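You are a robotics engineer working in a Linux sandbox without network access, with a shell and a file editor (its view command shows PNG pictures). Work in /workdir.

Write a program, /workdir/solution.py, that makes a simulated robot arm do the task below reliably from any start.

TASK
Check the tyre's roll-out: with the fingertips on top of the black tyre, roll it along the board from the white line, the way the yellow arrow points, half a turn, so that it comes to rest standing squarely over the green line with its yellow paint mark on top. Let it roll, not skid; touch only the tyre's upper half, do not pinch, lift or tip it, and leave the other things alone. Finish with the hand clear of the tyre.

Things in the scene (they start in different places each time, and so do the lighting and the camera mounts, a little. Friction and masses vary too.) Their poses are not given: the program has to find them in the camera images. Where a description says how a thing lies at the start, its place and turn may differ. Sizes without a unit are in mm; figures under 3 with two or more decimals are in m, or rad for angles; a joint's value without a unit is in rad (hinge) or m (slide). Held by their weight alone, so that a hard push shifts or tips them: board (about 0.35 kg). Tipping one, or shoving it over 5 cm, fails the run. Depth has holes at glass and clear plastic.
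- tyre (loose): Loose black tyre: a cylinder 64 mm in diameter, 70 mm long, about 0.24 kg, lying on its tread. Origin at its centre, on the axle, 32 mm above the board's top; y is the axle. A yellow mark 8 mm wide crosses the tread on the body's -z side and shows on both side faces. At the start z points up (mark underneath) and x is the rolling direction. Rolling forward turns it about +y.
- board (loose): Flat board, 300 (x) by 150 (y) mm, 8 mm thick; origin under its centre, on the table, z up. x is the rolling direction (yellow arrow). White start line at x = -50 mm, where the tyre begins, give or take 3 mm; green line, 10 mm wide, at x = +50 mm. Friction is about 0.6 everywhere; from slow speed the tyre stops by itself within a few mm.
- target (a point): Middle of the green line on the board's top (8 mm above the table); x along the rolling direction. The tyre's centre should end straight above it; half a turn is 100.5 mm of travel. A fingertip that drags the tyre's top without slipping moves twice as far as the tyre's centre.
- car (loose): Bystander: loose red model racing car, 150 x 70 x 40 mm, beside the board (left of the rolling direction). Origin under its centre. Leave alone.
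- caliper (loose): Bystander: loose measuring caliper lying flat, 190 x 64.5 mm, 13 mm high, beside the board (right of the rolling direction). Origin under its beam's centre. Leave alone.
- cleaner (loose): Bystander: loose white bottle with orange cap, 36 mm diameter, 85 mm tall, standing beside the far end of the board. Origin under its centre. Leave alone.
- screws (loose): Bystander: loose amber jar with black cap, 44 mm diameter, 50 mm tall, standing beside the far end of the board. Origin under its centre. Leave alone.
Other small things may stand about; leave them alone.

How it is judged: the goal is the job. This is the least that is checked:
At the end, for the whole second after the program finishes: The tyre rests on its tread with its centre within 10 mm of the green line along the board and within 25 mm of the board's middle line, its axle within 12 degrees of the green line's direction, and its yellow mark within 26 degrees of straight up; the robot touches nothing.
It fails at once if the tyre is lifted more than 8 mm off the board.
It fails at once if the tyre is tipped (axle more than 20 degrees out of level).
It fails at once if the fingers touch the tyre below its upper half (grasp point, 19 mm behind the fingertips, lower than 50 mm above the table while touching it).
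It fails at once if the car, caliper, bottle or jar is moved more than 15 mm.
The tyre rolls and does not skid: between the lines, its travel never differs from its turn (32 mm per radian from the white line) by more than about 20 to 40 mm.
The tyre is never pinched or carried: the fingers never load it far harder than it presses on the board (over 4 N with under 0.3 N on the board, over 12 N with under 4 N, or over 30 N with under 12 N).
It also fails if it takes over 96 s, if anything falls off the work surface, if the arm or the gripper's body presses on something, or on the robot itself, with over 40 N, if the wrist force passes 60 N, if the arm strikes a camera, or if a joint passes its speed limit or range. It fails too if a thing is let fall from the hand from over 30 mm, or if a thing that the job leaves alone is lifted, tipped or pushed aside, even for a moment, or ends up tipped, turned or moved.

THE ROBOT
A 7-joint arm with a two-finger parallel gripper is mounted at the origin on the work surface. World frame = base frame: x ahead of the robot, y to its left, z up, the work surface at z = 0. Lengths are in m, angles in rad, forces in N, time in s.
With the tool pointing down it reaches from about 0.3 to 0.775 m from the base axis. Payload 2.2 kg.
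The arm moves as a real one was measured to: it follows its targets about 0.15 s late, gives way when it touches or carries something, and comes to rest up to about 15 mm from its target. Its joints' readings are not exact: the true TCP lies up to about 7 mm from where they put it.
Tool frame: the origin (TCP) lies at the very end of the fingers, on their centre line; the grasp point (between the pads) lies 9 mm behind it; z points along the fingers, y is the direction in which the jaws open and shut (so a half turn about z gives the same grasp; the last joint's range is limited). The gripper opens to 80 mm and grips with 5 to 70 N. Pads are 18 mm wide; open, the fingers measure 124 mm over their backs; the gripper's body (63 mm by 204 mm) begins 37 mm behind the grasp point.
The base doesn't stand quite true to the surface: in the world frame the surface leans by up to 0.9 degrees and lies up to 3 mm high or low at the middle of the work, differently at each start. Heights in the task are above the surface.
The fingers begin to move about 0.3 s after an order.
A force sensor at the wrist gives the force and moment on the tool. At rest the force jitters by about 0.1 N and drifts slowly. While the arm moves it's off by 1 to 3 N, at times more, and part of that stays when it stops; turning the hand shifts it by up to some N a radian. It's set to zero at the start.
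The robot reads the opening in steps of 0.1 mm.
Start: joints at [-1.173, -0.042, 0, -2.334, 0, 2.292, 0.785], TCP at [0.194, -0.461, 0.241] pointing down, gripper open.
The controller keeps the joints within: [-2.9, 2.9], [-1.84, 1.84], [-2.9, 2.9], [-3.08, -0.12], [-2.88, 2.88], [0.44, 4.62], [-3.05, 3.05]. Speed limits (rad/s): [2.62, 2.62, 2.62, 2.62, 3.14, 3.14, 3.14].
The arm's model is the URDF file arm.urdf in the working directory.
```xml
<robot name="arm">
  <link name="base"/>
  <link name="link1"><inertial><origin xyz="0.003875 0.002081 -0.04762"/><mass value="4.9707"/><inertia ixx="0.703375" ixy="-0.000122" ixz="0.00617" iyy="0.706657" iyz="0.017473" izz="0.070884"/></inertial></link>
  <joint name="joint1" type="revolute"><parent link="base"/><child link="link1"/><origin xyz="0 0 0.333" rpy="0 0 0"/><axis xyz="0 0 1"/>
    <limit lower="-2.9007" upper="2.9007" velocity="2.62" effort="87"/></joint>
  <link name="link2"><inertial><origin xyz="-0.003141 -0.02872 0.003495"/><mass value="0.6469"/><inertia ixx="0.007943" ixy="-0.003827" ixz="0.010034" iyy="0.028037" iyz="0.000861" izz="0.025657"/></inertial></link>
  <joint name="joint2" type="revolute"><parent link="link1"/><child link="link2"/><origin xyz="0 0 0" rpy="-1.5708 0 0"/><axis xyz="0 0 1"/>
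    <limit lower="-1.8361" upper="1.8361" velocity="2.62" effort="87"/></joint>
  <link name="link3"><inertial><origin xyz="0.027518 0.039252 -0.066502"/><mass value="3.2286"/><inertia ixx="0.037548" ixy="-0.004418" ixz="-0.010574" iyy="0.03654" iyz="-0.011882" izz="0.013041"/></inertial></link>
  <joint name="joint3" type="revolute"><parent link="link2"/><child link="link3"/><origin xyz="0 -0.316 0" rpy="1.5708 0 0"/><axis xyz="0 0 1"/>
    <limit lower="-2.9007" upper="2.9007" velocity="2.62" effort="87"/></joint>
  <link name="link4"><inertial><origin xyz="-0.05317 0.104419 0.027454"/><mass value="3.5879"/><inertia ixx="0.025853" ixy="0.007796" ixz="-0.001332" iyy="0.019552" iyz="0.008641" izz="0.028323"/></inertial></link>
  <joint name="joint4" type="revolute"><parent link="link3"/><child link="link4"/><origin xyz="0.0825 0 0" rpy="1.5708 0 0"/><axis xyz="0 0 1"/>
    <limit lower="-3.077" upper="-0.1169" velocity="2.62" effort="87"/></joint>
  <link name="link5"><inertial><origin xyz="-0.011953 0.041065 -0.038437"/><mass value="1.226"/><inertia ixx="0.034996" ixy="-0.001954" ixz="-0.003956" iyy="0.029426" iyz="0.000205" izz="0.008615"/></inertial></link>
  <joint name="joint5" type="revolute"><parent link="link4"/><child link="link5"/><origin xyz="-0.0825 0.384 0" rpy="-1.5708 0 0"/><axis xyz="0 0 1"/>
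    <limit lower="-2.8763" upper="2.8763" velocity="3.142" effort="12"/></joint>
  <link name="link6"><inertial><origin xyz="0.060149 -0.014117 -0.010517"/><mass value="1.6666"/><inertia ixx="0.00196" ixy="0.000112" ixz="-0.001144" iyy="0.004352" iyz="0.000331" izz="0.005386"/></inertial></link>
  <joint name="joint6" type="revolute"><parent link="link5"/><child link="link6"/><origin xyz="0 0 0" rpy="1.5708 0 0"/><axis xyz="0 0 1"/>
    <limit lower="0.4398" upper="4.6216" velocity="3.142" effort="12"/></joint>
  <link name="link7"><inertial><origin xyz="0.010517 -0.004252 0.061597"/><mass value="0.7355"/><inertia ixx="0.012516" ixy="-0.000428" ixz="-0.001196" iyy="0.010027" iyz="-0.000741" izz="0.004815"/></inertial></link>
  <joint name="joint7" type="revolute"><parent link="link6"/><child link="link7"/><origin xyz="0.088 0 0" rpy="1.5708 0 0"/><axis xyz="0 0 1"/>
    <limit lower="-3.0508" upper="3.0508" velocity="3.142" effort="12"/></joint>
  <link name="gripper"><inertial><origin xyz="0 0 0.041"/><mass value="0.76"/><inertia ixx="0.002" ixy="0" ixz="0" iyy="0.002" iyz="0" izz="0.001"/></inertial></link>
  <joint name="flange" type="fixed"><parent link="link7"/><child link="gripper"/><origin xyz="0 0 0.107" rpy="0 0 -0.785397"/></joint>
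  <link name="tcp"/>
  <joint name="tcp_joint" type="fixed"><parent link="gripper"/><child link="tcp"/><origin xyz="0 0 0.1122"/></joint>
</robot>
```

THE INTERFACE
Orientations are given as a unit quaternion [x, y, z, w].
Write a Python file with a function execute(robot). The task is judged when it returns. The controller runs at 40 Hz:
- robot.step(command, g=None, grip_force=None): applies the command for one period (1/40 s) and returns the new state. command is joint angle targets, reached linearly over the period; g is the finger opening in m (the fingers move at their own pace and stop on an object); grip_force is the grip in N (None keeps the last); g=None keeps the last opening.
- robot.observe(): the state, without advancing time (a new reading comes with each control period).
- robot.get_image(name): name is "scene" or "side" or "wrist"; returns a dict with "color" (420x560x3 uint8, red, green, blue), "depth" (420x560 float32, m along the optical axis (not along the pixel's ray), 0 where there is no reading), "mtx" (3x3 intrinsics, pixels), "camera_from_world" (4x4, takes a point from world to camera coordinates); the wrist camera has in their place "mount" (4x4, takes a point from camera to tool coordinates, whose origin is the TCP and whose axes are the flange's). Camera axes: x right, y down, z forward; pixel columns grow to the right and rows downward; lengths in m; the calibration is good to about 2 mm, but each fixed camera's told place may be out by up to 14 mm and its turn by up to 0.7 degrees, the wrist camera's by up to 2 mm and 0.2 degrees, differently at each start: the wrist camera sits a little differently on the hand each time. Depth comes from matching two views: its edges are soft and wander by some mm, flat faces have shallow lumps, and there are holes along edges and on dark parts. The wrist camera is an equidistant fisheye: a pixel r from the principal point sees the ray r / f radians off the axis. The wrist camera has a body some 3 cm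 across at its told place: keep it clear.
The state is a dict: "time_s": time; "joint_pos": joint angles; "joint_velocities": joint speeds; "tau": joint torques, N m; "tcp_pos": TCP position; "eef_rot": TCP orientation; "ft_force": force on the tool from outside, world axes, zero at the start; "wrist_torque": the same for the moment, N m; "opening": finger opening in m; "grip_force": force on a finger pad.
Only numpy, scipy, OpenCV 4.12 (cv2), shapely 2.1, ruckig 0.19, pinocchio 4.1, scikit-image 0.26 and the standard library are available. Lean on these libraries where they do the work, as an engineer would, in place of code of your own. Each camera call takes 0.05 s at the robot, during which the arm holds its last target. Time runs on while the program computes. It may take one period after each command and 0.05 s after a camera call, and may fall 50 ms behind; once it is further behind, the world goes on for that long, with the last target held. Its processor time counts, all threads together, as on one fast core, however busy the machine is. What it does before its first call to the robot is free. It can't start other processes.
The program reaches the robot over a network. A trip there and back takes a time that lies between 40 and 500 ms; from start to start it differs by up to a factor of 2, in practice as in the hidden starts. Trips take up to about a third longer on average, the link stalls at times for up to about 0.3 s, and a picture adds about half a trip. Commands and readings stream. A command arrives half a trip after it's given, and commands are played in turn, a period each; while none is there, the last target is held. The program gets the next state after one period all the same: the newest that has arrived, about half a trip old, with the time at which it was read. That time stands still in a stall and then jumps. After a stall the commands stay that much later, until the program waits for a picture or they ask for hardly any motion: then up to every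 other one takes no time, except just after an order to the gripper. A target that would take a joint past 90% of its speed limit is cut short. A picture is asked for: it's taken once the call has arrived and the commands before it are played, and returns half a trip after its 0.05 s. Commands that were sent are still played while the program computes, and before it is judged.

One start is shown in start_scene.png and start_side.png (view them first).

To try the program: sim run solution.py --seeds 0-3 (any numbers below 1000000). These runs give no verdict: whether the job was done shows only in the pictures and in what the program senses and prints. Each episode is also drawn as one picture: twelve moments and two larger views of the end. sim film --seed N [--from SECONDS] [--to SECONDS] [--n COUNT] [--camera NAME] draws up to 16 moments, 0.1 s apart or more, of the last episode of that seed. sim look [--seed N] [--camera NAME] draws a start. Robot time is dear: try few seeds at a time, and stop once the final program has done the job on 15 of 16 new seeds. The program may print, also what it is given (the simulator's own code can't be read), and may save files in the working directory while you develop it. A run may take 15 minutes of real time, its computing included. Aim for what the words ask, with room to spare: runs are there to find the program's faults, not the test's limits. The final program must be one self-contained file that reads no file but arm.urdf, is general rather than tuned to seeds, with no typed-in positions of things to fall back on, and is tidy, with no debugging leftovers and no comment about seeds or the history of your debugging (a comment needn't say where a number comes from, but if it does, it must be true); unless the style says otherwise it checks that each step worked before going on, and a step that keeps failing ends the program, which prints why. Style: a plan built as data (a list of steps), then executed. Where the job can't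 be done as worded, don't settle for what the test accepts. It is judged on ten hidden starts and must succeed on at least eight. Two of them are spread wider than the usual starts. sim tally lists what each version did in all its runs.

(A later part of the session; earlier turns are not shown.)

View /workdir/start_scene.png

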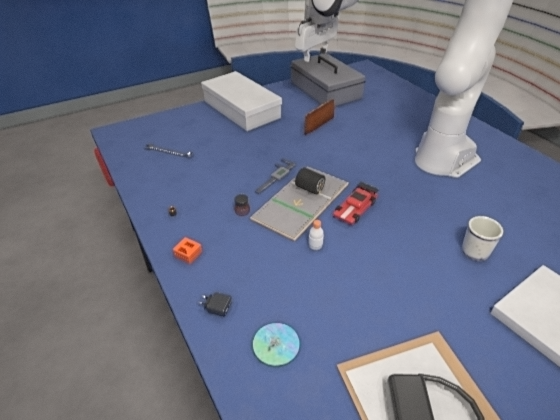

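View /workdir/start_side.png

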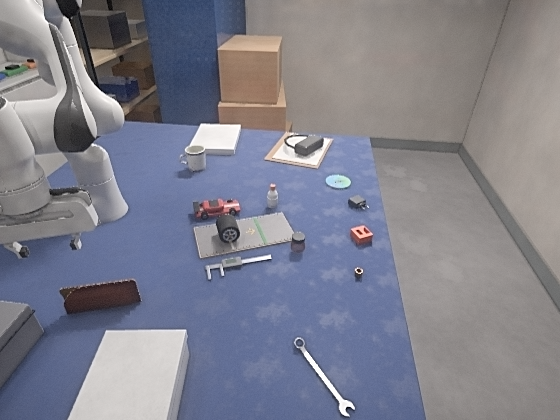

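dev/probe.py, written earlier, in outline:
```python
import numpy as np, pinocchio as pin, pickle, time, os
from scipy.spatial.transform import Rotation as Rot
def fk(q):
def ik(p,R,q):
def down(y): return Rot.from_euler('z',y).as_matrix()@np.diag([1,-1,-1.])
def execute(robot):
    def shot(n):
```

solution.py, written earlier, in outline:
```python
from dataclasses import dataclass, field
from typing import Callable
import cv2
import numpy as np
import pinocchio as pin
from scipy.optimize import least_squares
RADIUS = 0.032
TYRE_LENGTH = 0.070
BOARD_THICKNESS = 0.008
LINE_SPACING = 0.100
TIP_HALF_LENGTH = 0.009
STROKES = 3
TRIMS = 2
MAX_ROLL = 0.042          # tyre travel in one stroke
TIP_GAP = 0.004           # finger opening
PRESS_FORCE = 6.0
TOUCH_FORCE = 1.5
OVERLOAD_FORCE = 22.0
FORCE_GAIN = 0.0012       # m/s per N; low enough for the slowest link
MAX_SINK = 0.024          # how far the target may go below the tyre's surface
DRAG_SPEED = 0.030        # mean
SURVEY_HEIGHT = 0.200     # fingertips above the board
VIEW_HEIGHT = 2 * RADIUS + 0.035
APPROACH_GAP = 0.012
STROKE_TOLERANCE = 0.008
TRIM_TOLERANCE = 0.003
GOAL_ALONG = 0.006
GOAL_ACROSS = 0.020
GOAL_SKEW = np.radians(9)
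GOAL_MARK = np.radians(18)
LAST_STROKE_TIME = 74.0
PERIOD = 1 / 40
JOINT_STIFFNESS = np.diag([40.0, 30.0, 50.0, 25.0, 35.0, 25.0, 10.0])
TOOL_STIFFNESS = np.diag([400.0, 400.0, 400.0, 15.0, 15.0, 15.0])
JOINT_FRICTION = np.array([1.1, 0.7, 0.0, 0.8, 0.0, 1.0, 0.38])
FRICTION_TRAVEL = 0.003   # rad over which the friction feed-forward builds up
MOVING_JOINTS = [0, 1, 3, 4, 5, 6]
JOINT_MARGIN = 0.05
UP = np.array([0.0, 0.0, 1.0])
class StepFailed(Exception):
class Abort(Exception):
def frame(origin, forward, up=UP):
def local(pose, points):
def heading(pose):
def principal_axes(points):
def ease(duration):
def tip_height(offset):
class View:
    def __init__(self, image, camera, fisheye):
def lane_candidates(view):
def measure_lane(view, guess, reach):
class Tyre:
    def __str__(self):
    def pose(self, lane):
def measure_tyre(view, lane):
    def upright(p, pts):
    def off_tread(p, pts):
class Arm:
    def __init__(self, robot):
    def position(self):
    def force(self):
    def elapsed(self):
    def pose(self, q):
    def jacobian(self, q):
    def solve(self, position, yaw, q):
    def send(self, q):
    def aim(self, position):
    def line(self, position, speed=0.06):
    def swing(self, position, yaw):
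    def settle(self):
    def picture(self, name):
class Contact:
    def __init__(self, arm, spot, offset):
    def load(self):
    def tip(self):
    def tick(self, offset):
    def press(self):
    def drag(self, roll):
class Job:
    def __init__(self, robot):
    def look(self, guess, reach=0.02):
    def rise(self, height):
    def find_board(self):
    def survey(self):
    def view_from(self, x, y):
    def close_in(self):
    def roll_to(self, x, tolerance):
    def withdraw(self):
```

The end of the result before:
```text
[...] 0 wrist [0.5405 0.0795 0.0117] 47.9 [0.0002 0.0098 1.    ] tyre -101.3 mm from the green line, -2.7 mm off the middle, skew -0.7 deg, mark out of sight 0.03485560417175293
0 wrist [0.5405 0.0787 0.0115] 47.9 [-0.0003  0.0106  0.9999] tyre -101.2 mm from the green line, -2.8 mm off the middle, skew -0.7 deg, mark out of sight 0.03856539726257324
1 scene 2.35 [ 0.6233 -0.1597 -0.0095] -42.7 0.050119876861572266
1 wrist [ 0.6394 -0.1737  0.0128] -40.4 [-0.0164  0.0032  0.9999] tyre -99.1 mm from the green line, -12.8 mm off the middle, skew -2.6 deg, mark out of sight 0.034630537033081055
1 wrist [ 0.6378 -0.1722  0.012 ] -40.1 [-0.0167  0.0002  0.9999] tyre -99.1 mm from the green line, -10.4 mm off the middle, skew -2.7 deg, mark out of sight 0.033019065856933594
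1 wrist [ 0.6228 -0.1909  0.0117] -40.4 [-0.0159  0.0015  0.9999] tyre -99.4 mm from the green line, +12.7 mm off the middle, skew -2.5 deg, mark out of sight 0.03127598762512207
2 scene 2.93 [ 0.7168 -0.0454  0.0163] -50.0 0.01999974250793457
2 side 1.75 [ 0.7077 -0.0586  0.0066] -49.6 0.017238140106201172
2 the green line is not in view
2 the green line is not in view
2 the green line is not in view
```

```bash
cd /workdir; cat > dev/wrap.txt <<'EOF'

_execute = execute
def execute(robot):
    import pickle, os, time
    rec = {'log': [], 'im': []}
    class P:
        def step(self, q, **k):
            s = robot.step(q, **k); rec['log'].append((np.array(q), s, _arm[0].target.copy(), _arm[0].q.copy())); return s
        def observe(self): return robot.observe()
        def get_image(self, n):
            im = robot.get_image(n); rec['im'].append((n, im, robot.observe())); return im
    _arm = []
    init = Arm.__init__
    def init2(self, r): _arm.append(self); init(self, r)
    Arm.__init__ = init2
    try: _execute(P())
    finally:
        name = f'dev/rec_{int(time.time()*1000)%10**8}.pkl'
        print('trip', round(_arm[0].trip, 2), name); pickle.dump(rec, open(name, 'wb'))
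EOF
cat > dev/go.sh <<'EOF'
cd /workdir; cat solution.py dev/wrap.txt > dev/logged.py; sim run dev/logged.py --seeds $1
EOF
sh dev/go.sh 0-1
```

```text
seed 0: ran (32.07 s, 0.19 s of it while the program computed)
  peaks (forces smoothed over 0.04 s; joint_speed as a share of its limit): {'wrist_N': 6.81, 'joint_speed': 0.39}
  printed:
      0.6 s  find the board: ok
      3.5 s  survey it from above: tyre -97.6 mm from the green line, +6.7 mm off the middle, skew +0.9 deg, mark out of sight
      5.5 s  close in on the tyre: tyre -97.7 mm from the green line, +6.8 mm off the middle, skew +1.4 deg, mark out of sight
     13.4 s  stroke 1: tyre -63.5 mm from the green line, +7.9 mm off the middle, skew +1.3 deg, mark out of sight
     21.2 s  stroke 2: tyre -32.4 mm from the green line, +8.5 mm off the middle, skew +1.2 deg, mark out of sight
     29.3 s  stroke 3: tyre +1.3 mm from the green line, +9.6 mm off the middle, skew +1.2 deg, mark -1 deg from the top
     29.3 s  trim onto the line: tyre +1.3 mm from the green line, +9.6 mm off the middle, skew +1.2 deg, mark -1 deg from the top
     30.6 s  withdraw and inspect: tyre +1.3 mm from the green line, +9.4 mm off the middle, skew +1.0 deg, mark -1 deg from the top
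    Done.
    trip 0.18 dev/rec_17843083.pkl
seed 1: ran (32.27 s, 0.17 s of it while the program computed)
  peaks (forces smoothed over 0.04 s; joint_speed as a share of its limit): {'wrist_N': 6.59, 'joint_speed': 0.39}
  printed:
      0.8 s  find the board: ok
      3.9 s  survey it from above: tyre -101.0 mm from the green line, -1.2 mm off the middle, skew -0.6 deg, mark out of sight
      6.1 s  close in on the tyre: tyre -101.2 mm from the green line, -1.2 mm off the middle, skew -0.5 deg, mark out of sight
     14.1 s  stroke 1: tyre -64.1 mm from the green line, -1.2 mm off the middle, skew -0.4 deg, mark out of sight
     21.4 s  stroke 2: tyre -32.0 mm from the green line, -1.6 mm off the middle, skew -0.4 deg, mark out of sight
     29.4 s  stroke 3: tyre +2.5 mm from the green line, -2.0 mm off the middle, skew -0.6 deg, mark +6 deg from the top
     29.4 s  trim onto the line: tyre +2.5 mm from the green line, -2.0 mm off the middle, skew -0.6 deg, mark +6 deg from the top
     30.8 s  withdraw and inspect: tyre +2.4 mm from the green line, -2.1 mm off the middle, skew -0.6 deg, mark +6 deg from the top
    Done.
    trip 0.26 dev/rec_17843633.pkl
seed 0 drawn, picture: /workdir/pics/film_5_0.png
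seed 1 drawn, picture: /workdir/pics/film_5_1.png
2 run
```

View /workdir/pics/film_5_0.png

```bash
cd /workdir; cat > /tmp/l.py <<'EOF'
import pickle,sys,cv2,numpy as np
from scipy.spatial.transform import Rotation as Rot
np.set_printoptions(precision=1,suppress=True,linewidth=170)
o=pickle.load(open(sys.argv[1],'rb')); t0,t1=map(float,sys.argv[2:4])
L=o['log']; R=Rot.from_quat(L[-1][1]['eef_rot']).as_matrix(); y=np.arctan2(R[1,0],R[0,0]); R=Rot.from_euler('z',y).as_matrix()
p0=L[-1][2]*[1,1,0]
for q,s,tg,qd in L[::6]:
    if t0<s['time_s']<t1: print(f"{s['time_s']:.2f}",(tg-p0)@R*1000,(s['tcp_pos']-p0)@R*1000,s['ft_force']@R,np.degrees((R.T@Rot.from_quat(s['eef_rot']).as_matrix())[:2,2]))
im=[i['color'][...,::-1] for n,i,s in o['im'] if n=='wrist'][:9]
while len(im)%3: im.append(im[0]*0)
cv2.imwrite('/tmp/m.png',np.vstack([np.hstack(im[i:i+3]) for i in range(0,len(im),3)]))
EOF
python3 /tmp/l.py dev/rec_17843633.pkl 5 31
```

View /tmp/m.png

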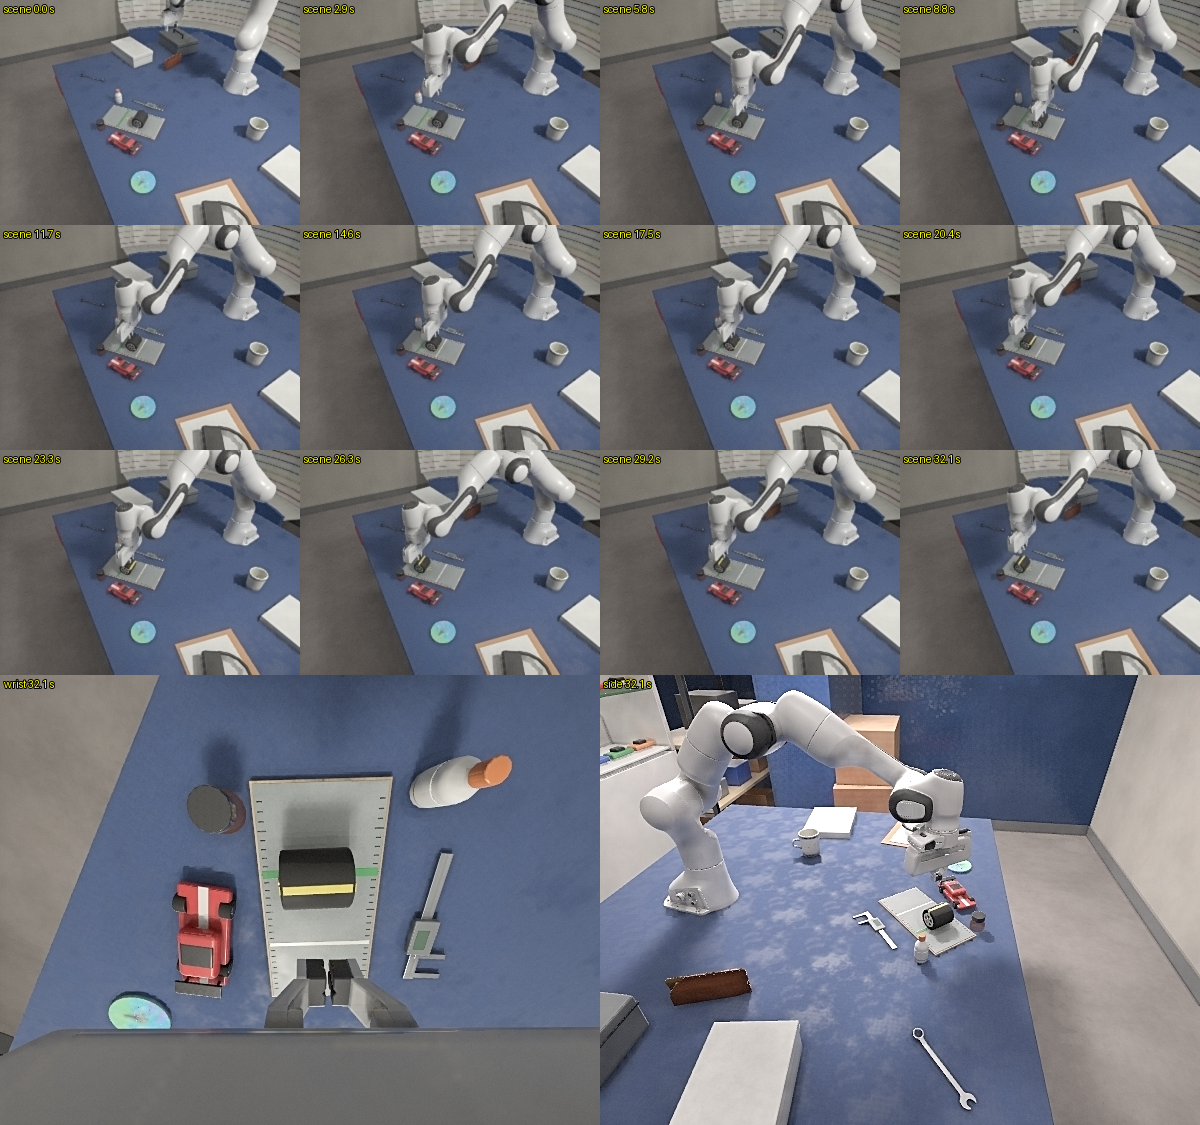

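```text
5.08 [-100.2   -2.3  116.4] [-86.4   0.5 149.2] [ 1.7  2.4 -0.2] [-0.4  0.5]
5.22 [-102.2   -2.4  112.2] [-95.6   0.2 130.3] [ 2.5  2.3 -0.2] [-0.4  0.5]
5.38 [-102.3   -2.4  111.9] [-102.1   -0.4  116.1] [ 1.5  2.  -1. ] [-0.3  0.4]
5.52 [-102.3   -2.4  111.9] [-105.    -1.   108.9] [ 1.9  2.  -0.1] [-0.2  0.4]
5.67 [-102.3   -2.4  111.9] [-105.3   -1.4  107.2] [1.7 2.2 0. ] [-0.1  0.3]
6.25 [-102.2   -2.2  110.8] [-105.1   -1.7  107.3] [1.7 2.2 0.2] [-0.1  0.2]
6.39 [-101.2   -1.2  102.4] [-105.1   -1.7  107.3] [1.6 2.2 0.2] [-0.1  0.2]
6.55 [-100.3   -0.1   94. ] [-105.1   -1.7  107.3] [1.7 2.1 0.2] [-0.1  0.2]
6.70 [-100.1    0.    93. ] [-105.4   -1.1  105.5] [0.8 1.7 1. ] [-0.1  0.2]
6.85 [-100.1    0.    93. ] [-103.5    2.6   96.9] [ 2.3  2.2 -0.4] [-0.1  0.2]
7.00 [-100.1    0.    93. ] [-100.8    5.8   88.7] [ 2.3  2.  -0.4] [-0.1  0.3]
7.16 [-100.1    0.    93. ] [-100.6    5.3   87.6] [ 1.7  2.1 -0. ] [-0.   0.2]
7.31 [-100.1    0.    92.4] [-100.3    5.    87.9] [1.7 1.9 0.2] [-0.   0.1]
7.46 [-100.2   -0.    88.9] [-100.3    5.    87.9] [1.6 1.9 0.1] [-0.   0.1]
7.60 [-100.2   -0.    83.5] [-100.3    5.    87.9] [1.7 1.9 0.1] [-0.   0.1]
7.75 [-100.2   -0.1   79.5] [-100.3    5.    87.8] [1.5 1.8 0.4] [-0.   0.1]
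7.90 [-100.2   -0.1   78.6] [-100.5    5.2   85.3] [1.8 1.9 0.4] [-0.   0.2]
8.05 [-100.2   -0.1   77.6] [-100.6    5.2   79.7] [ 1.8  2.6 -0.2] [-0.1  0.2]
8.19 [-100.3   -0.1   76.5] [-99.8   4.2  75.6] [ 2.3  2.1 -0.3] [-0.1  0.2]
8.35 [-100.3   -0.1   75.5] [-99.2   3.5  74.7] [1.5 2.8 1.1] [-0.1  0.2]
8.51 [-100.3   -0.1   74.6] [-99.1   3.5  74.7] [1.7 2.7 1.2] [-0.1  0.2]
8.65 [-100.3   -0.1   73.8] [-99.1   3.5  74.4] [1.5 3.3 2.3] [-0.1  0.3]
8.80 [-100.3   -0.1   73.2] [-99.1   3.4  74.3] [1.4 3.7 3.2] [-0.1  0.3]
8.95 [-100.2   -0.1   73.5] [-99.    3.4  74.2] [1.3 4.1 4.2] [-0.1  0.3]
9.10 [-99.7  -0.1  73.2] [-99.    3.4  74.1] [1.2 4.3 4.8] [-0.1  0.3]
9.26 [-98.   -0.1  73.1] [-98.9   3.2  74.2] [1.4 4.7 4.3] [-0.1  0.3]
9.40 [-94.6  -0.   72.9] [-98.6   3.3  74.2] [1.3 4.4 3.8] [-0.1  0.2]
9.55 [-89.6   0.   72.6] [-97.5   3.2  74.3] [1.6 4.7 4.4] [-0.1  0.2]
9.69 [-83.1   0.1  72.3] [-94.6   3.   74.7] [2.  4.4 4.1] [0.  0.1]
9.85 [-75.5   0.2  71.8] [-89.9   2.7  75.1] [1.4 4.3 3.7] [-0.   0.2]
10.01 [-67.2   0.3  71.4] [-83.6   2.7  75.3] [1.9 3.9 3.8] [-0.1  0.2]
10.15 [-58.8   0.4  70.9] [-76.8   2.5  75.4] [1.9 3.5 4.7] [0.  0.1]
10.30 [-50.9   0.4  70.5] [-68.7   2.5  75.3] [2.1 2.7 4.2] [0.1 0.1]
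10.46 [-44.    0.5  69.7] [-59.7   2.3  75.2] [2.2 3.  4.8] [0.1 0.1]
10.61 [-38.5   0.6  68.8] [-51.3   2.2  74.9] [2.4 2.2 3.9] [0.1 0. ]
10.76 [-34.6   0.6  67.8] [-43.6   2.   74.3] [2.3 2.9 3.9] [0.2 0. ]
10.90 [-32.3   0.6  67.1] [-37.3   1.9  73.4] [2.8 2.6 4.7] [0.2 0. ]
11.05 [-31.5   0.6  66.7] [-32.    1.8  72.4] [2.8 2.9 5.1] [0.2 0. ]
11.20 [-31.4   0.6  66.5] [-28.4   1.6  71.6] [2.9 2.9 5.4] [0.2 0. ]
11.36 [-31.4   0.6  66.3] [-26.3   1.6  71.1] [3.3 2.8 5.3] [0.2 0. ]
11.50 [-31.4   0.6  66.2] [-25.8   1.5  70.9] [3.2 2.8 5.7] [0.2 0. ]
11.66 [-31.4   0.6  66.2] [-25.7   1.5  70.9] [3.2 2.8 5.9] [0.2 0. ]
11.81 [-31.4   0.6  66.3] [-25.8   1.5  70.9] [3.2 2.9 5.9] [0.2 0. ]
11.96 [-31.4   0.6  68.8] [-25.8   1.5  70.9] [3.2 2.8 6. ] [0.2 0. ]
12.11 [-31.3   0.7  75.6] [-25.8   1.5  70.9] [3.1 2.7 6. ] [0.2 0. ]
12.26 [-31.2   0.7  85.8] [-25.6   1.5  71. ] [3.1 3.2 5.2] [0.2 0. ]
12.41 [-31.2   0.8  96.7] [-25.7   1.5  71.6] [2.1 2.3 1.5] [0.2 0. ]
12.56 [-31.1   0.8 105.5] [-26.3   1.2  75.4] [ 2.   1.7 -0.1] [0.  0.1]
12.70 [-31.1   0.8 110.1] [-26.    0.5  85.2] [1.8 2.1 0.6] [0.1 0.1]
12.86 [-31.1   0.8 110.9] [-26.1   0.6  98.4] [2.1 2.  0.2] [0.1 0. ]
13.00 [-37.    0.9 111. ] [-27.    1.3 106.3] [1.4 1.4 0.8] [0.1 0.1]
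13.14 [-56.    1.  111.1] [-27.8   2.  109. ] [2.  2.  0.4] [0.  0.1]
13.31 [-67.3   1.  111.2] [-30.    2.5 107.9] [3.8 2.3 0.3] [-0.1  0.2]
13.46 [-67.6   1.  111.2] [-44.9  -0.6 103.7] [ 2.1  1.6 -0.1] [-0.3  0.4]
13.61 [-67.6   1.  111.2] [-64.8  -3.  102.6] [ 0.7  1.3 -0.5] [-0.4  0.4]
14.19 [-67.6   1.  111.2] [-71.5  -0.7 107.1] [ 2.1  2.  -0.1] [-0.   0.1]
14.33 [-66.5   1.2 108.4] [-71.5  -0.8 107.1] [ 2.   1.9 -0.2] [-0.   0.1]
14.48 [-62.8   1.6  99.1] [-71.5  -0.7 107.1] [ 2.1  2.1 -0.3] [-0.   0.1]
14.63 [-60.1   1.9  92.6] [-71.4  -0.6 107.1] [ 2.1  1.9 -0.1] [-0.   0.1]
14.78 [-59.9   1.9  92.1] [-68.1   1.9 104.2] [1.5 1.2 0.5] [-0.1  0.2]
14.93 [-59.9   1.9  92.1] [-61.4   5.9  95.4] [2.  2.3 0.1] [-0.1  0.2]
15.09 [-59.9   1.9  92.1] [-58.5   5.5  87.2] [ 1.7  1.5 -0.2] [-0.2  0.3]
15.23 [-59.9   1.9  92.1] [-57.4   4.1  87.1] [ 2.   1.9 -0.4] [-0.1  0.3]
15.38 [-59.9   1.9  92.1] [-57.1   3.7  87.4] [ 1.9  1.8 -0.3] [-0.1  0.2]
15.53 [-60.    1.9  90.1] [-57.1   3.7  87.4] [ 1.9  1.9 -0.4] [-0.1  0.2]
15.69 [-60.    1.9  85.2] [-57.1   3.7  87.4] [ 1.9  1.8 -0.3] [-0.1  0.2]
15.84 [-60.    1.8  80.2] [-57.1   3.7  87.4] [ 1.8  1.9 -0.3] [-0.1  0.2]
15.99 [-60.    1.8  78.2] [-57.5   4.1  85.8] [1.5 1.9 0.2] [-0.2  0.3]
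16.12 [-60.    1.8  77.5] [-57.9   4.5  81.6] [ 1.6  1.6 -0.2] [-0.2  0.3]
16.28 [-60.    1.8  76.5] [-58.4   4.8  75.3] [ 2.2  2.1 -0.5] [-0.2  0.4]
16.44 [-60.    1.8  76.4] [-57.9   4.4  74.9] [1.6 3.8 2.3] [-0.2  0.3]
16.59 [-59.4   1.8  75.8] [-57.9   4.4  74.9] [1.7 3.6 2.4] [-0.2  0.3]
16.74 [-57.2   1.9  75.2] [-57.9   4.4  74.9] [1.8 3.7 2.5] [-0.2  0.3]
16.88 [-53.3   1.9  74.6] [-57.9   4.5  74.9] [1.6 3.4 2.4] [-0.2  0.3]
17.03 [-47.5   2.   74. ] [-57.4   4.6  74.9] [1.5 2.9 2.4] [-0.2  0.3]
17.19 [-40.3   2.1  73.3] [-54.3   4.5  75.1] [2.1 3.8 1.5] [-0.   0.2]
17.33 [-32.2   2.2  72.5] [-48.8   4.4  75.2] [1.5 2.7 0.5] [0.  0.1]
17.47 [-23.8   2.3  71.7] [-42.8   4.   75.3] [2.1 2.9 2.5] [-0.   0.2]
17.63 [-15.9   2.4  70.8] [-34.2   4.   75.2] [1.6 3.  2.7] [0.  0.1]
17.79 [-9.1  2.5 69.6] [-25.2   3.9  75. ] [2.2 2.5 3.4] [0.1 0.1]
17.93 [-3.9  2.6 68.5] [-17.3   3.7  74.7] [2.4 2.7 3.5] [0.1 0. ]
18.07 [-0.6  2.6 67.5] [-9.8  3.6 74.1] [2.7 2.3 4.2] [0.2 0. ]
18.24 [ 1.   2.6 66.9] [-2.5  3.4 73. ] [2.8 1.9 4.6] [ 0.2 -0. ]
18.38 [ 1.3  2.6 66.6] [ 2.1  3.3 72.1] [2.8 2.3 4.8] [ 0.2 -0. ]
18.54 [ 1.3  2.6 66.4] [ 5.3  3.2 71.3] [2.8 2.6 5.1] [ 0.2 -0. ]
18.68 [ 1.3  2.6 66.3] [ 6.4  3.1 71. ] [3.1 2.2 5.2] [ 0.2 -0. ]
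18.83 [ 1.3  2.6 66.2] [ 6.6  3.1 70.9] [3.  2.5 5.3] [ 0.2 -0. ]
18.98 [ 1.3  2.6 66.2] [ 6.6  3.1 70.9] [3.1 2.3 5.4] [ 0.2 -0. ]
19.14 [ 1.3  2.6 67.5] [ 6.6  3.1 70.9] [3.1 2.2 5.6] [ 0.2 -0. ]
19.28 [ 1.4  2.7 72.8] [ 6.6  3.1 70.9] [3.1 2.3 5.6] [ 0.2 -0. ]
19.44 [ 1.4  2.7 82. ] [ 6.7  3.1 70.9] [2.9 2.4 5. ] [ 0.2 -0. ]
19.59 [ 1.5  2.8 93. ] [ 6.8  3.  71.3] [2.4 2.3 2.7] [ 0.2 -0. ]
19.74 [  1.6   2.8 102.7] [ 6.4  3.3 73.5] [ 1.3  1.8 -0.7] [0.1 0.1]
19.88 [  1.6   2.9 108.8] [ 6.7  2.9 81.2] [ 1.9  1.7 -0.4] [0.1 0.1]
20.03 [  1.6   2.9 110.6] [ 6.8  2.8 93.9] [1.7 2.1 0.1] [0.1 0. ]
20.18 [ -0.5   2.7 110.7] [  6.    3.4 104.1] [1.9 1.9 0.8] [0.1 0.1]
20.33 [-16.3   1.7 110.8] [  5.1   4.1 108.5] [ 2.   1.9 -0.2] [0.  0.1]
20.49 [-32.1   0.7 110.9] [  4.2   4.6 108.4] [ 2.5  1.9 -0.2] [-0.1  0.1]
20.62 [-34.2   0.5 110.9] [ -3.6   2.7 105.4] [1.9 1.7 0. ] [-0.2  0.3]
20.79 [-34.2   0.5 110.9] [-25.6  -2.8 102.3] [1.5 1.8 0.2] [-0.4  0.4]
20.93 [-34.2   0.5 110.9] [-37.2  -3.6 104.2] [0.9 1.4 0. ] [-0.2  0.3]
21.52 [-33.8   0.6 109.8] [-37.9  -1.5 106.8] [1.9 1.7 0. ] [-0.   0.1]
21.68 [-31.1   0.9 101.4] [-37.9  -1.5 106.8] [2.  1.7 0.1] [-0.   0.1]
21.83 [-28.4   1.3  93. ] [-37.8  -1.4 106.8] [1.9 1.6 0.1] [-0.   0.1]
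21.98 [-28.    1.3  91.9] [-36.5   0.1 104.8] [0.9 1.4 0.3] [-0.1  0.2]
22.12 [-28.    1.3  91.9] [-30.6   4.4  96.5] [ 2.4  2.  -0.5] [-0.1  0.3]
22.28 [-28.    1.3  91.9] [-26.8   5.5  87.6] [ 2.1  1.6 -0.1] [-0.2  0.3]
22.43 [-28.    1.3  91.9] [-25.9   3.8  86.8] [1.8 1.8 0.2] [-0.2  0.3]
22.57 [-28.    1.3  91.9] [-25.3   3.2  87.3] [2.  2.1 0.4] [-0.1  0.2]
22.73 [-28.    1.3  90.6] [-25.3   3.2  87.3] [1.9 2.  0.2] [-0.1  0.2]
22.88 [-28.    1.3  86.2] [-25.3   3.2  87.3] [2.1 2.  0.3] [-0.1  0.2]
23.02 [-28.1   1.3  81. ] [-25.3   3.2  87.3] [2.  2.1 0.4] [-0.1  0.2]
23.18 [-28.1   1.3  78.1] [-25.6   3.5  86.5] [2.2 1.7 0.4] [-0.1  0.3]
23.32 [-28.1   1.3  77.4] [-26.1   4.   82. ] [1.6 2.2 0.1] [-0.2  0.3]
23.47 [-28.1   1.2  76.3] [-26.5   4.3  76.4] [2.1 1.8 0. ] [-0.2  0.3]
23.62 [-28.1   1.2  75.4] [-26.2   3.9  74.6] [2.  3.5 2.2] [-0.2  0.3]
23.77 [-28.1   1.2  74.6] [-26.2   3.9  74.6] [2.1 3.6 2.1] [-0.2  0.3]
23.92 [-28.1   1.2  73.9] [-26.2   3.9  74.6] [2.  3.6 2.4] [-0.2  0.3]
24.07 [-28.1   1.2  73.2] [-26.2   4.   74.5] [2.  3.7 3. ] [-0.2  0.3]
24.23 [-28.1   1.2  72.6] [-26.2   4.   74.4] [2.  3.9 3.8] [-0.2  0.3]
24.38 [-28.1   1.2  72.9] [-26.2   4.   74.3] [1.8 4.1 4.4] [-0.2  0.3]
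24.52 [-27.5   1.2  72.6] [-26.2   4.   74.3] [1.8 4.2 5. ] [-0.2  0.3]
24.68 [-25.5   1.3  72.4] [-26.2   4.   74.3] [1.8 4.3 5.3] [-0.2  0.3]
24.81 [-21.7   1.3  72.1] [-26.1   4.   74.3] [1.8 3.7 5.2] [-0.2  0.3]
24.98 [-16.2   1.4  71.8] [-25.2   4.   74.4] [1.5 3.4 3.8] [-0.1  0.2]
25.12 [-9.2  1.5 71.3] [-22.1   3.9  74.7] [2.  3.5 3.6] [-0.   0.1]
25.27 [-1.2  1.6 70.7] [-16.9   3.8  74.9] [2.1 3.5 3.7] [-0.   0.2]
25.43 [ 7.1  1.7 70.1] [-10.6   3.7  75. ] [1.5 3.4 4.1] [0.  0.1]
25.58 [15.2  1.8 69.5] [-2.6  3.6 74.9] [2.1 2.8 4.1] [0.1 0.1]
25.73 [22.4  1.9 68.6] [ 5.2  3.5 74.8] [1.7 2.  4.2] [0.1 0. ]
25.88 [28.2  1.9 67.5] [13.7  3.4 74.6] [2.5 2.1 4.4] [0.2 0. ]
26.02 [32.3  2.  66.5] [21.8  3.2 74. ] [2.3 1.9 4.6] [ 0.2 -0. ]
26.18 [34.5  2.  65.7] [29.2  3.  73. ] [2.8 2.2 4.7] [ 0.3 -0. ]
26.32 [35.3  2.  65.3] [34.5  2.9 72.1] [3.4 1.9 5.1] [ 0.3 -0. ]
26.48 [35.4  2.  65. ] [38.3  2.8 71.2] [3.2 2.4 5.2] [ 0.3 -0. ]
26.62 [35.4  2.  64.8] [40.3  2.7 70.7] [3.2 2.5 5.8] [ 0.3 -0. ]
26.77 [35.4  2.  64.7] [41.   2.7 70.5] [3.2 2.5 6.5] [ 0.3 -0.1]
26.93 [35.4  2.  64.7] [41.   2.7 70.5] [3.2 2.4 6.6] [ 0.3 -0.1]
27.07 [35.4  2.  65. ] [41.   2.7 70.5] [3.3 2.5 6.6] [ 0.3 -0.1]
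27.22 [35.4  2.  68. ] [41.   2.7 70.5] [3.2 2.4 6.6] [ 0.3 -0.1]
27.38 [35.5  2.1 75.3] [41.   2.7 70.5] [3.2 2.5 6.5] [ 0.3 -0.1]
27.52 [35.5  2.1 85.7] [41.1  2.6 70.6] [2.8 2.7 5.5] [ 0.3 -0.1]
27.67 [35.6  2.2 96.6] [41.   2.7 71.2] [2.2 1.8 1.9] [ 0.2 -0. ]
27.82 [ 35.7   2.2 105.2] [40.5  2.7 75.1] [ 1.7  2.1 -0.3] [0.1 0.1]
27.98 [ 35.7   2.3 109.6] [40.8  2.4 85.8] [ 1.8  1.7 -0.1] [0.1 0.1]
28.12 [ 35.7   2.3 110.4] [40.6  2.5 98.3] [2.5 1.6 0.8] [0.1 0. ]
28.27 [ 29.8   1.9 110.5] [ 39.7   3.2 106.3] [1.4 1.4 0.4] [0.1 0.1]
28.43 [ 11.2   0.6 110.6] [ 38.9   3.8 108.6] [1.6 1.6 0.1] [0.  0.1]
28.58 [  0.1  -0.2 110.7] [ 36.8   3.9 107.4] [2.9 2.1 0.5] [-0.2  0.2]
28.73 [ -0.2  -0.2 110.7] [ 23.6  -0.3 103.5] [2.3 2.2 0.1] [-0.3  0.3]
28.87 [ -0.2  -0.2 110.7] [  4.8  -4.7 102.2] [1.2 1.2 0.2] [-0.4  0.4]
29.47 [ -0.2  -0.2 110.7] [ -3.7  -2.4 106.7] [ 2.2  1.9 -0.1] [-0.   0.2]
29.61 [ -0.2  -0.2 117.2] [ -3.7  -2.4 106.7] [2.2 1.9 0.1] [-0.   0.1]
29.76 [ -0.1  -0.1 137.9] [ -3.7  -2.4 106.7] [ 2.1  1.9 -0. ] [-0.   0.1]
29.93 [ -0.   -0.  150.3] [ -3.4  -2.6 107.9] [ 2.   1.8 -0.3] [0.1 0.1]
30.05 [  0.    0.  150.6] [ -2.   -3.8 116.5] [ 1.6  2.3 -0.6] [0.2 0. ]
30.22 [  0.    0.  150.6] [  1.5  -6.4 141.8] [2.7 1.8 0.7] [ 0.2 -0.1]
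```

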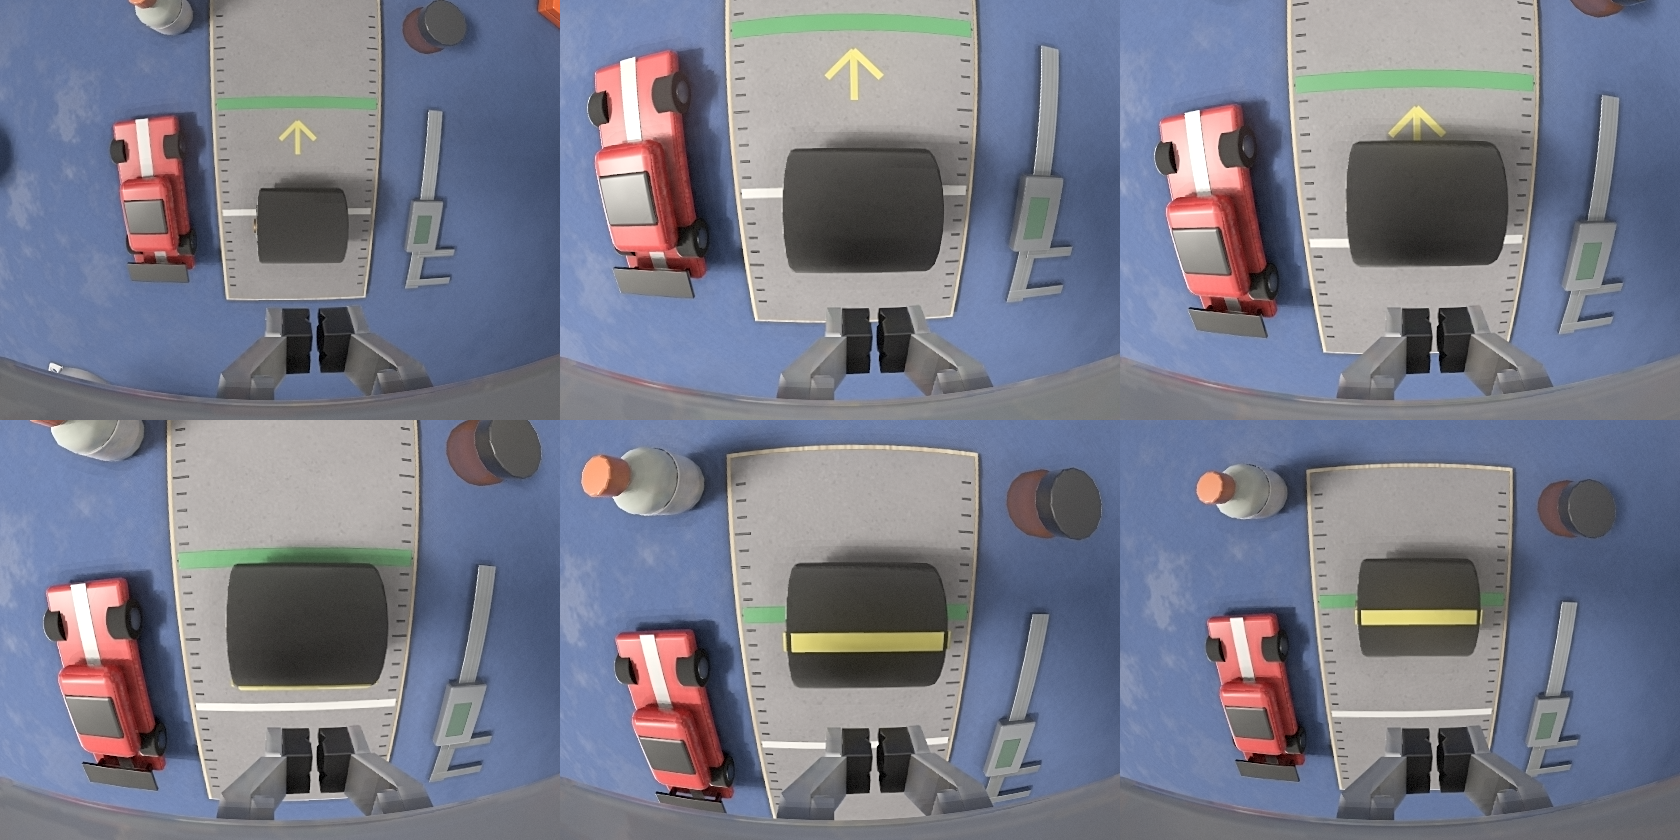

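```bash
cd /workdir; cat > /tmp/f.py <<'EOF'
import pickle,sys,glob,numpy as np
sys.path.insert(0,'.');sys.path.insert(0,'dev')
from probe import *
import solution as S
np.set_printoptions(precision=2,suppress=True,linewidth=170)
rows=[]
for f in glob.glob('dev/rec_*.pkl')+['dev/probe_0.pkl']:
    L=pickle.load(open(f,'rb'))['log']; d=np.zeros(7); last=-99
    for i in range(20,len(L)):
        qc,s=L[i][:2]; v=s['joint_velocities']; d=np.where(abs(v)>0.01,np.sign(v),d)
        if abs(v).max()<0.004 and abs(L[i-14][0]-qc).max()<1e-5 and s['tcp_pos'][2]>0.085 and i-last>20:
            last=i; J=pin.computeFrameJacobian(model,data,qc,F,pin.LOCAL_WORLD_ALIGNED)
            K=S.JOINT_STIFFNESS+J.T@S.TOOL_STIFFNESS@J; print(f[-12:],d,K@(qc-s['joint_pos']))
# why no candidate
o=pickle.load(open('dev/probe_1.pkl','rb')); n,im,s=o['im'][1]
v=S.View(im,np.linalg.inv(im['camera_from_world']),False)
import cv2
c=im['color'][...,::-1].copy(); m=c.copy(); m[v.green]=(255,0,255); m[~v.valid]=0
cv2.imwrite('/tmp/m.png',cv2.resize(np.hstack([c[150:350,150:400],m[150:350,150:400]]),None,fx=3,fy=3,interpolation=0))
EOF
python3 /tmp/f.py
```

View /tmp/m.png

```text
17843083.pkl [ 1.  1. -1.  1.  0. -1.  1.] [ 0.51  0.06 -1.15  0.96 -0.24 -0.65  0.27]
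17843083.pkl [ 1.  1. -1.  1.  0.  1.  1.] [-0.03 -0.69 -0.73  1.41 -0.14  1.17 -0.01]
17843083.pkl [-1.  1.  1.  1.  0.  1. -1.] [ 0.07 -0.62  0.88  1.44  0.08  1.19 -0.4 ]
17843083.pkl [-1.  1.  1.  1.  1.  1. -1.] [ 0.09 -0.62  0.86  1.45  0.09  1.2  -0.39]
17843633.pkl [ 1.  1. -1. -1.  0.  1. -1.] [ 1.19 -0.38 -0.8   0.41 -0.06  1.23 -0.42]
17843633.pkl [ 1.  1. -1.  1.  0.  1.  1.] [ 0.43 -0.67 -0.98  1.16 -0.04  1.04  0.32]
/probe_0.pkl [ 1. -1. -1. -1.  0. -1.  1.] [ 1.26 -1.65 -0.84 -0.52 -0.06 -0.84 -0.4 ]
/probe_0.pkl [ 1. -1. -1. -1.  0. -1.  1.] [ 1.24 -1.65 -0.84 -0.52 -0.06 -0.84 -0.4 ]
/probe_0.pkl [ 1.  1. -1. -1.  0.  1.  1.] [ 1.12 -0.57 -0.92  1.21 -0.21  1.31 -0.4 ]
/probe_0.pkl [ 1.  1. -1. -1.  0.  1.  1.] [ 1.13 -0.56 -0.91  1.19 -0.21  1.29 -0.4 ]
/probe_0.pkl [ 1.  1. -1.  1.  0.  1.  1.] [ 1.09 -0.3  -0.95  1.12 -0.22  0.57 -0.4 ]
/probe_0.pkl [ 1.  1. -1.  1.  0.  1.  1.] [ 1.1  -0.29 -0.95  1.11 -0.22  0.57 -0.4 ]
```

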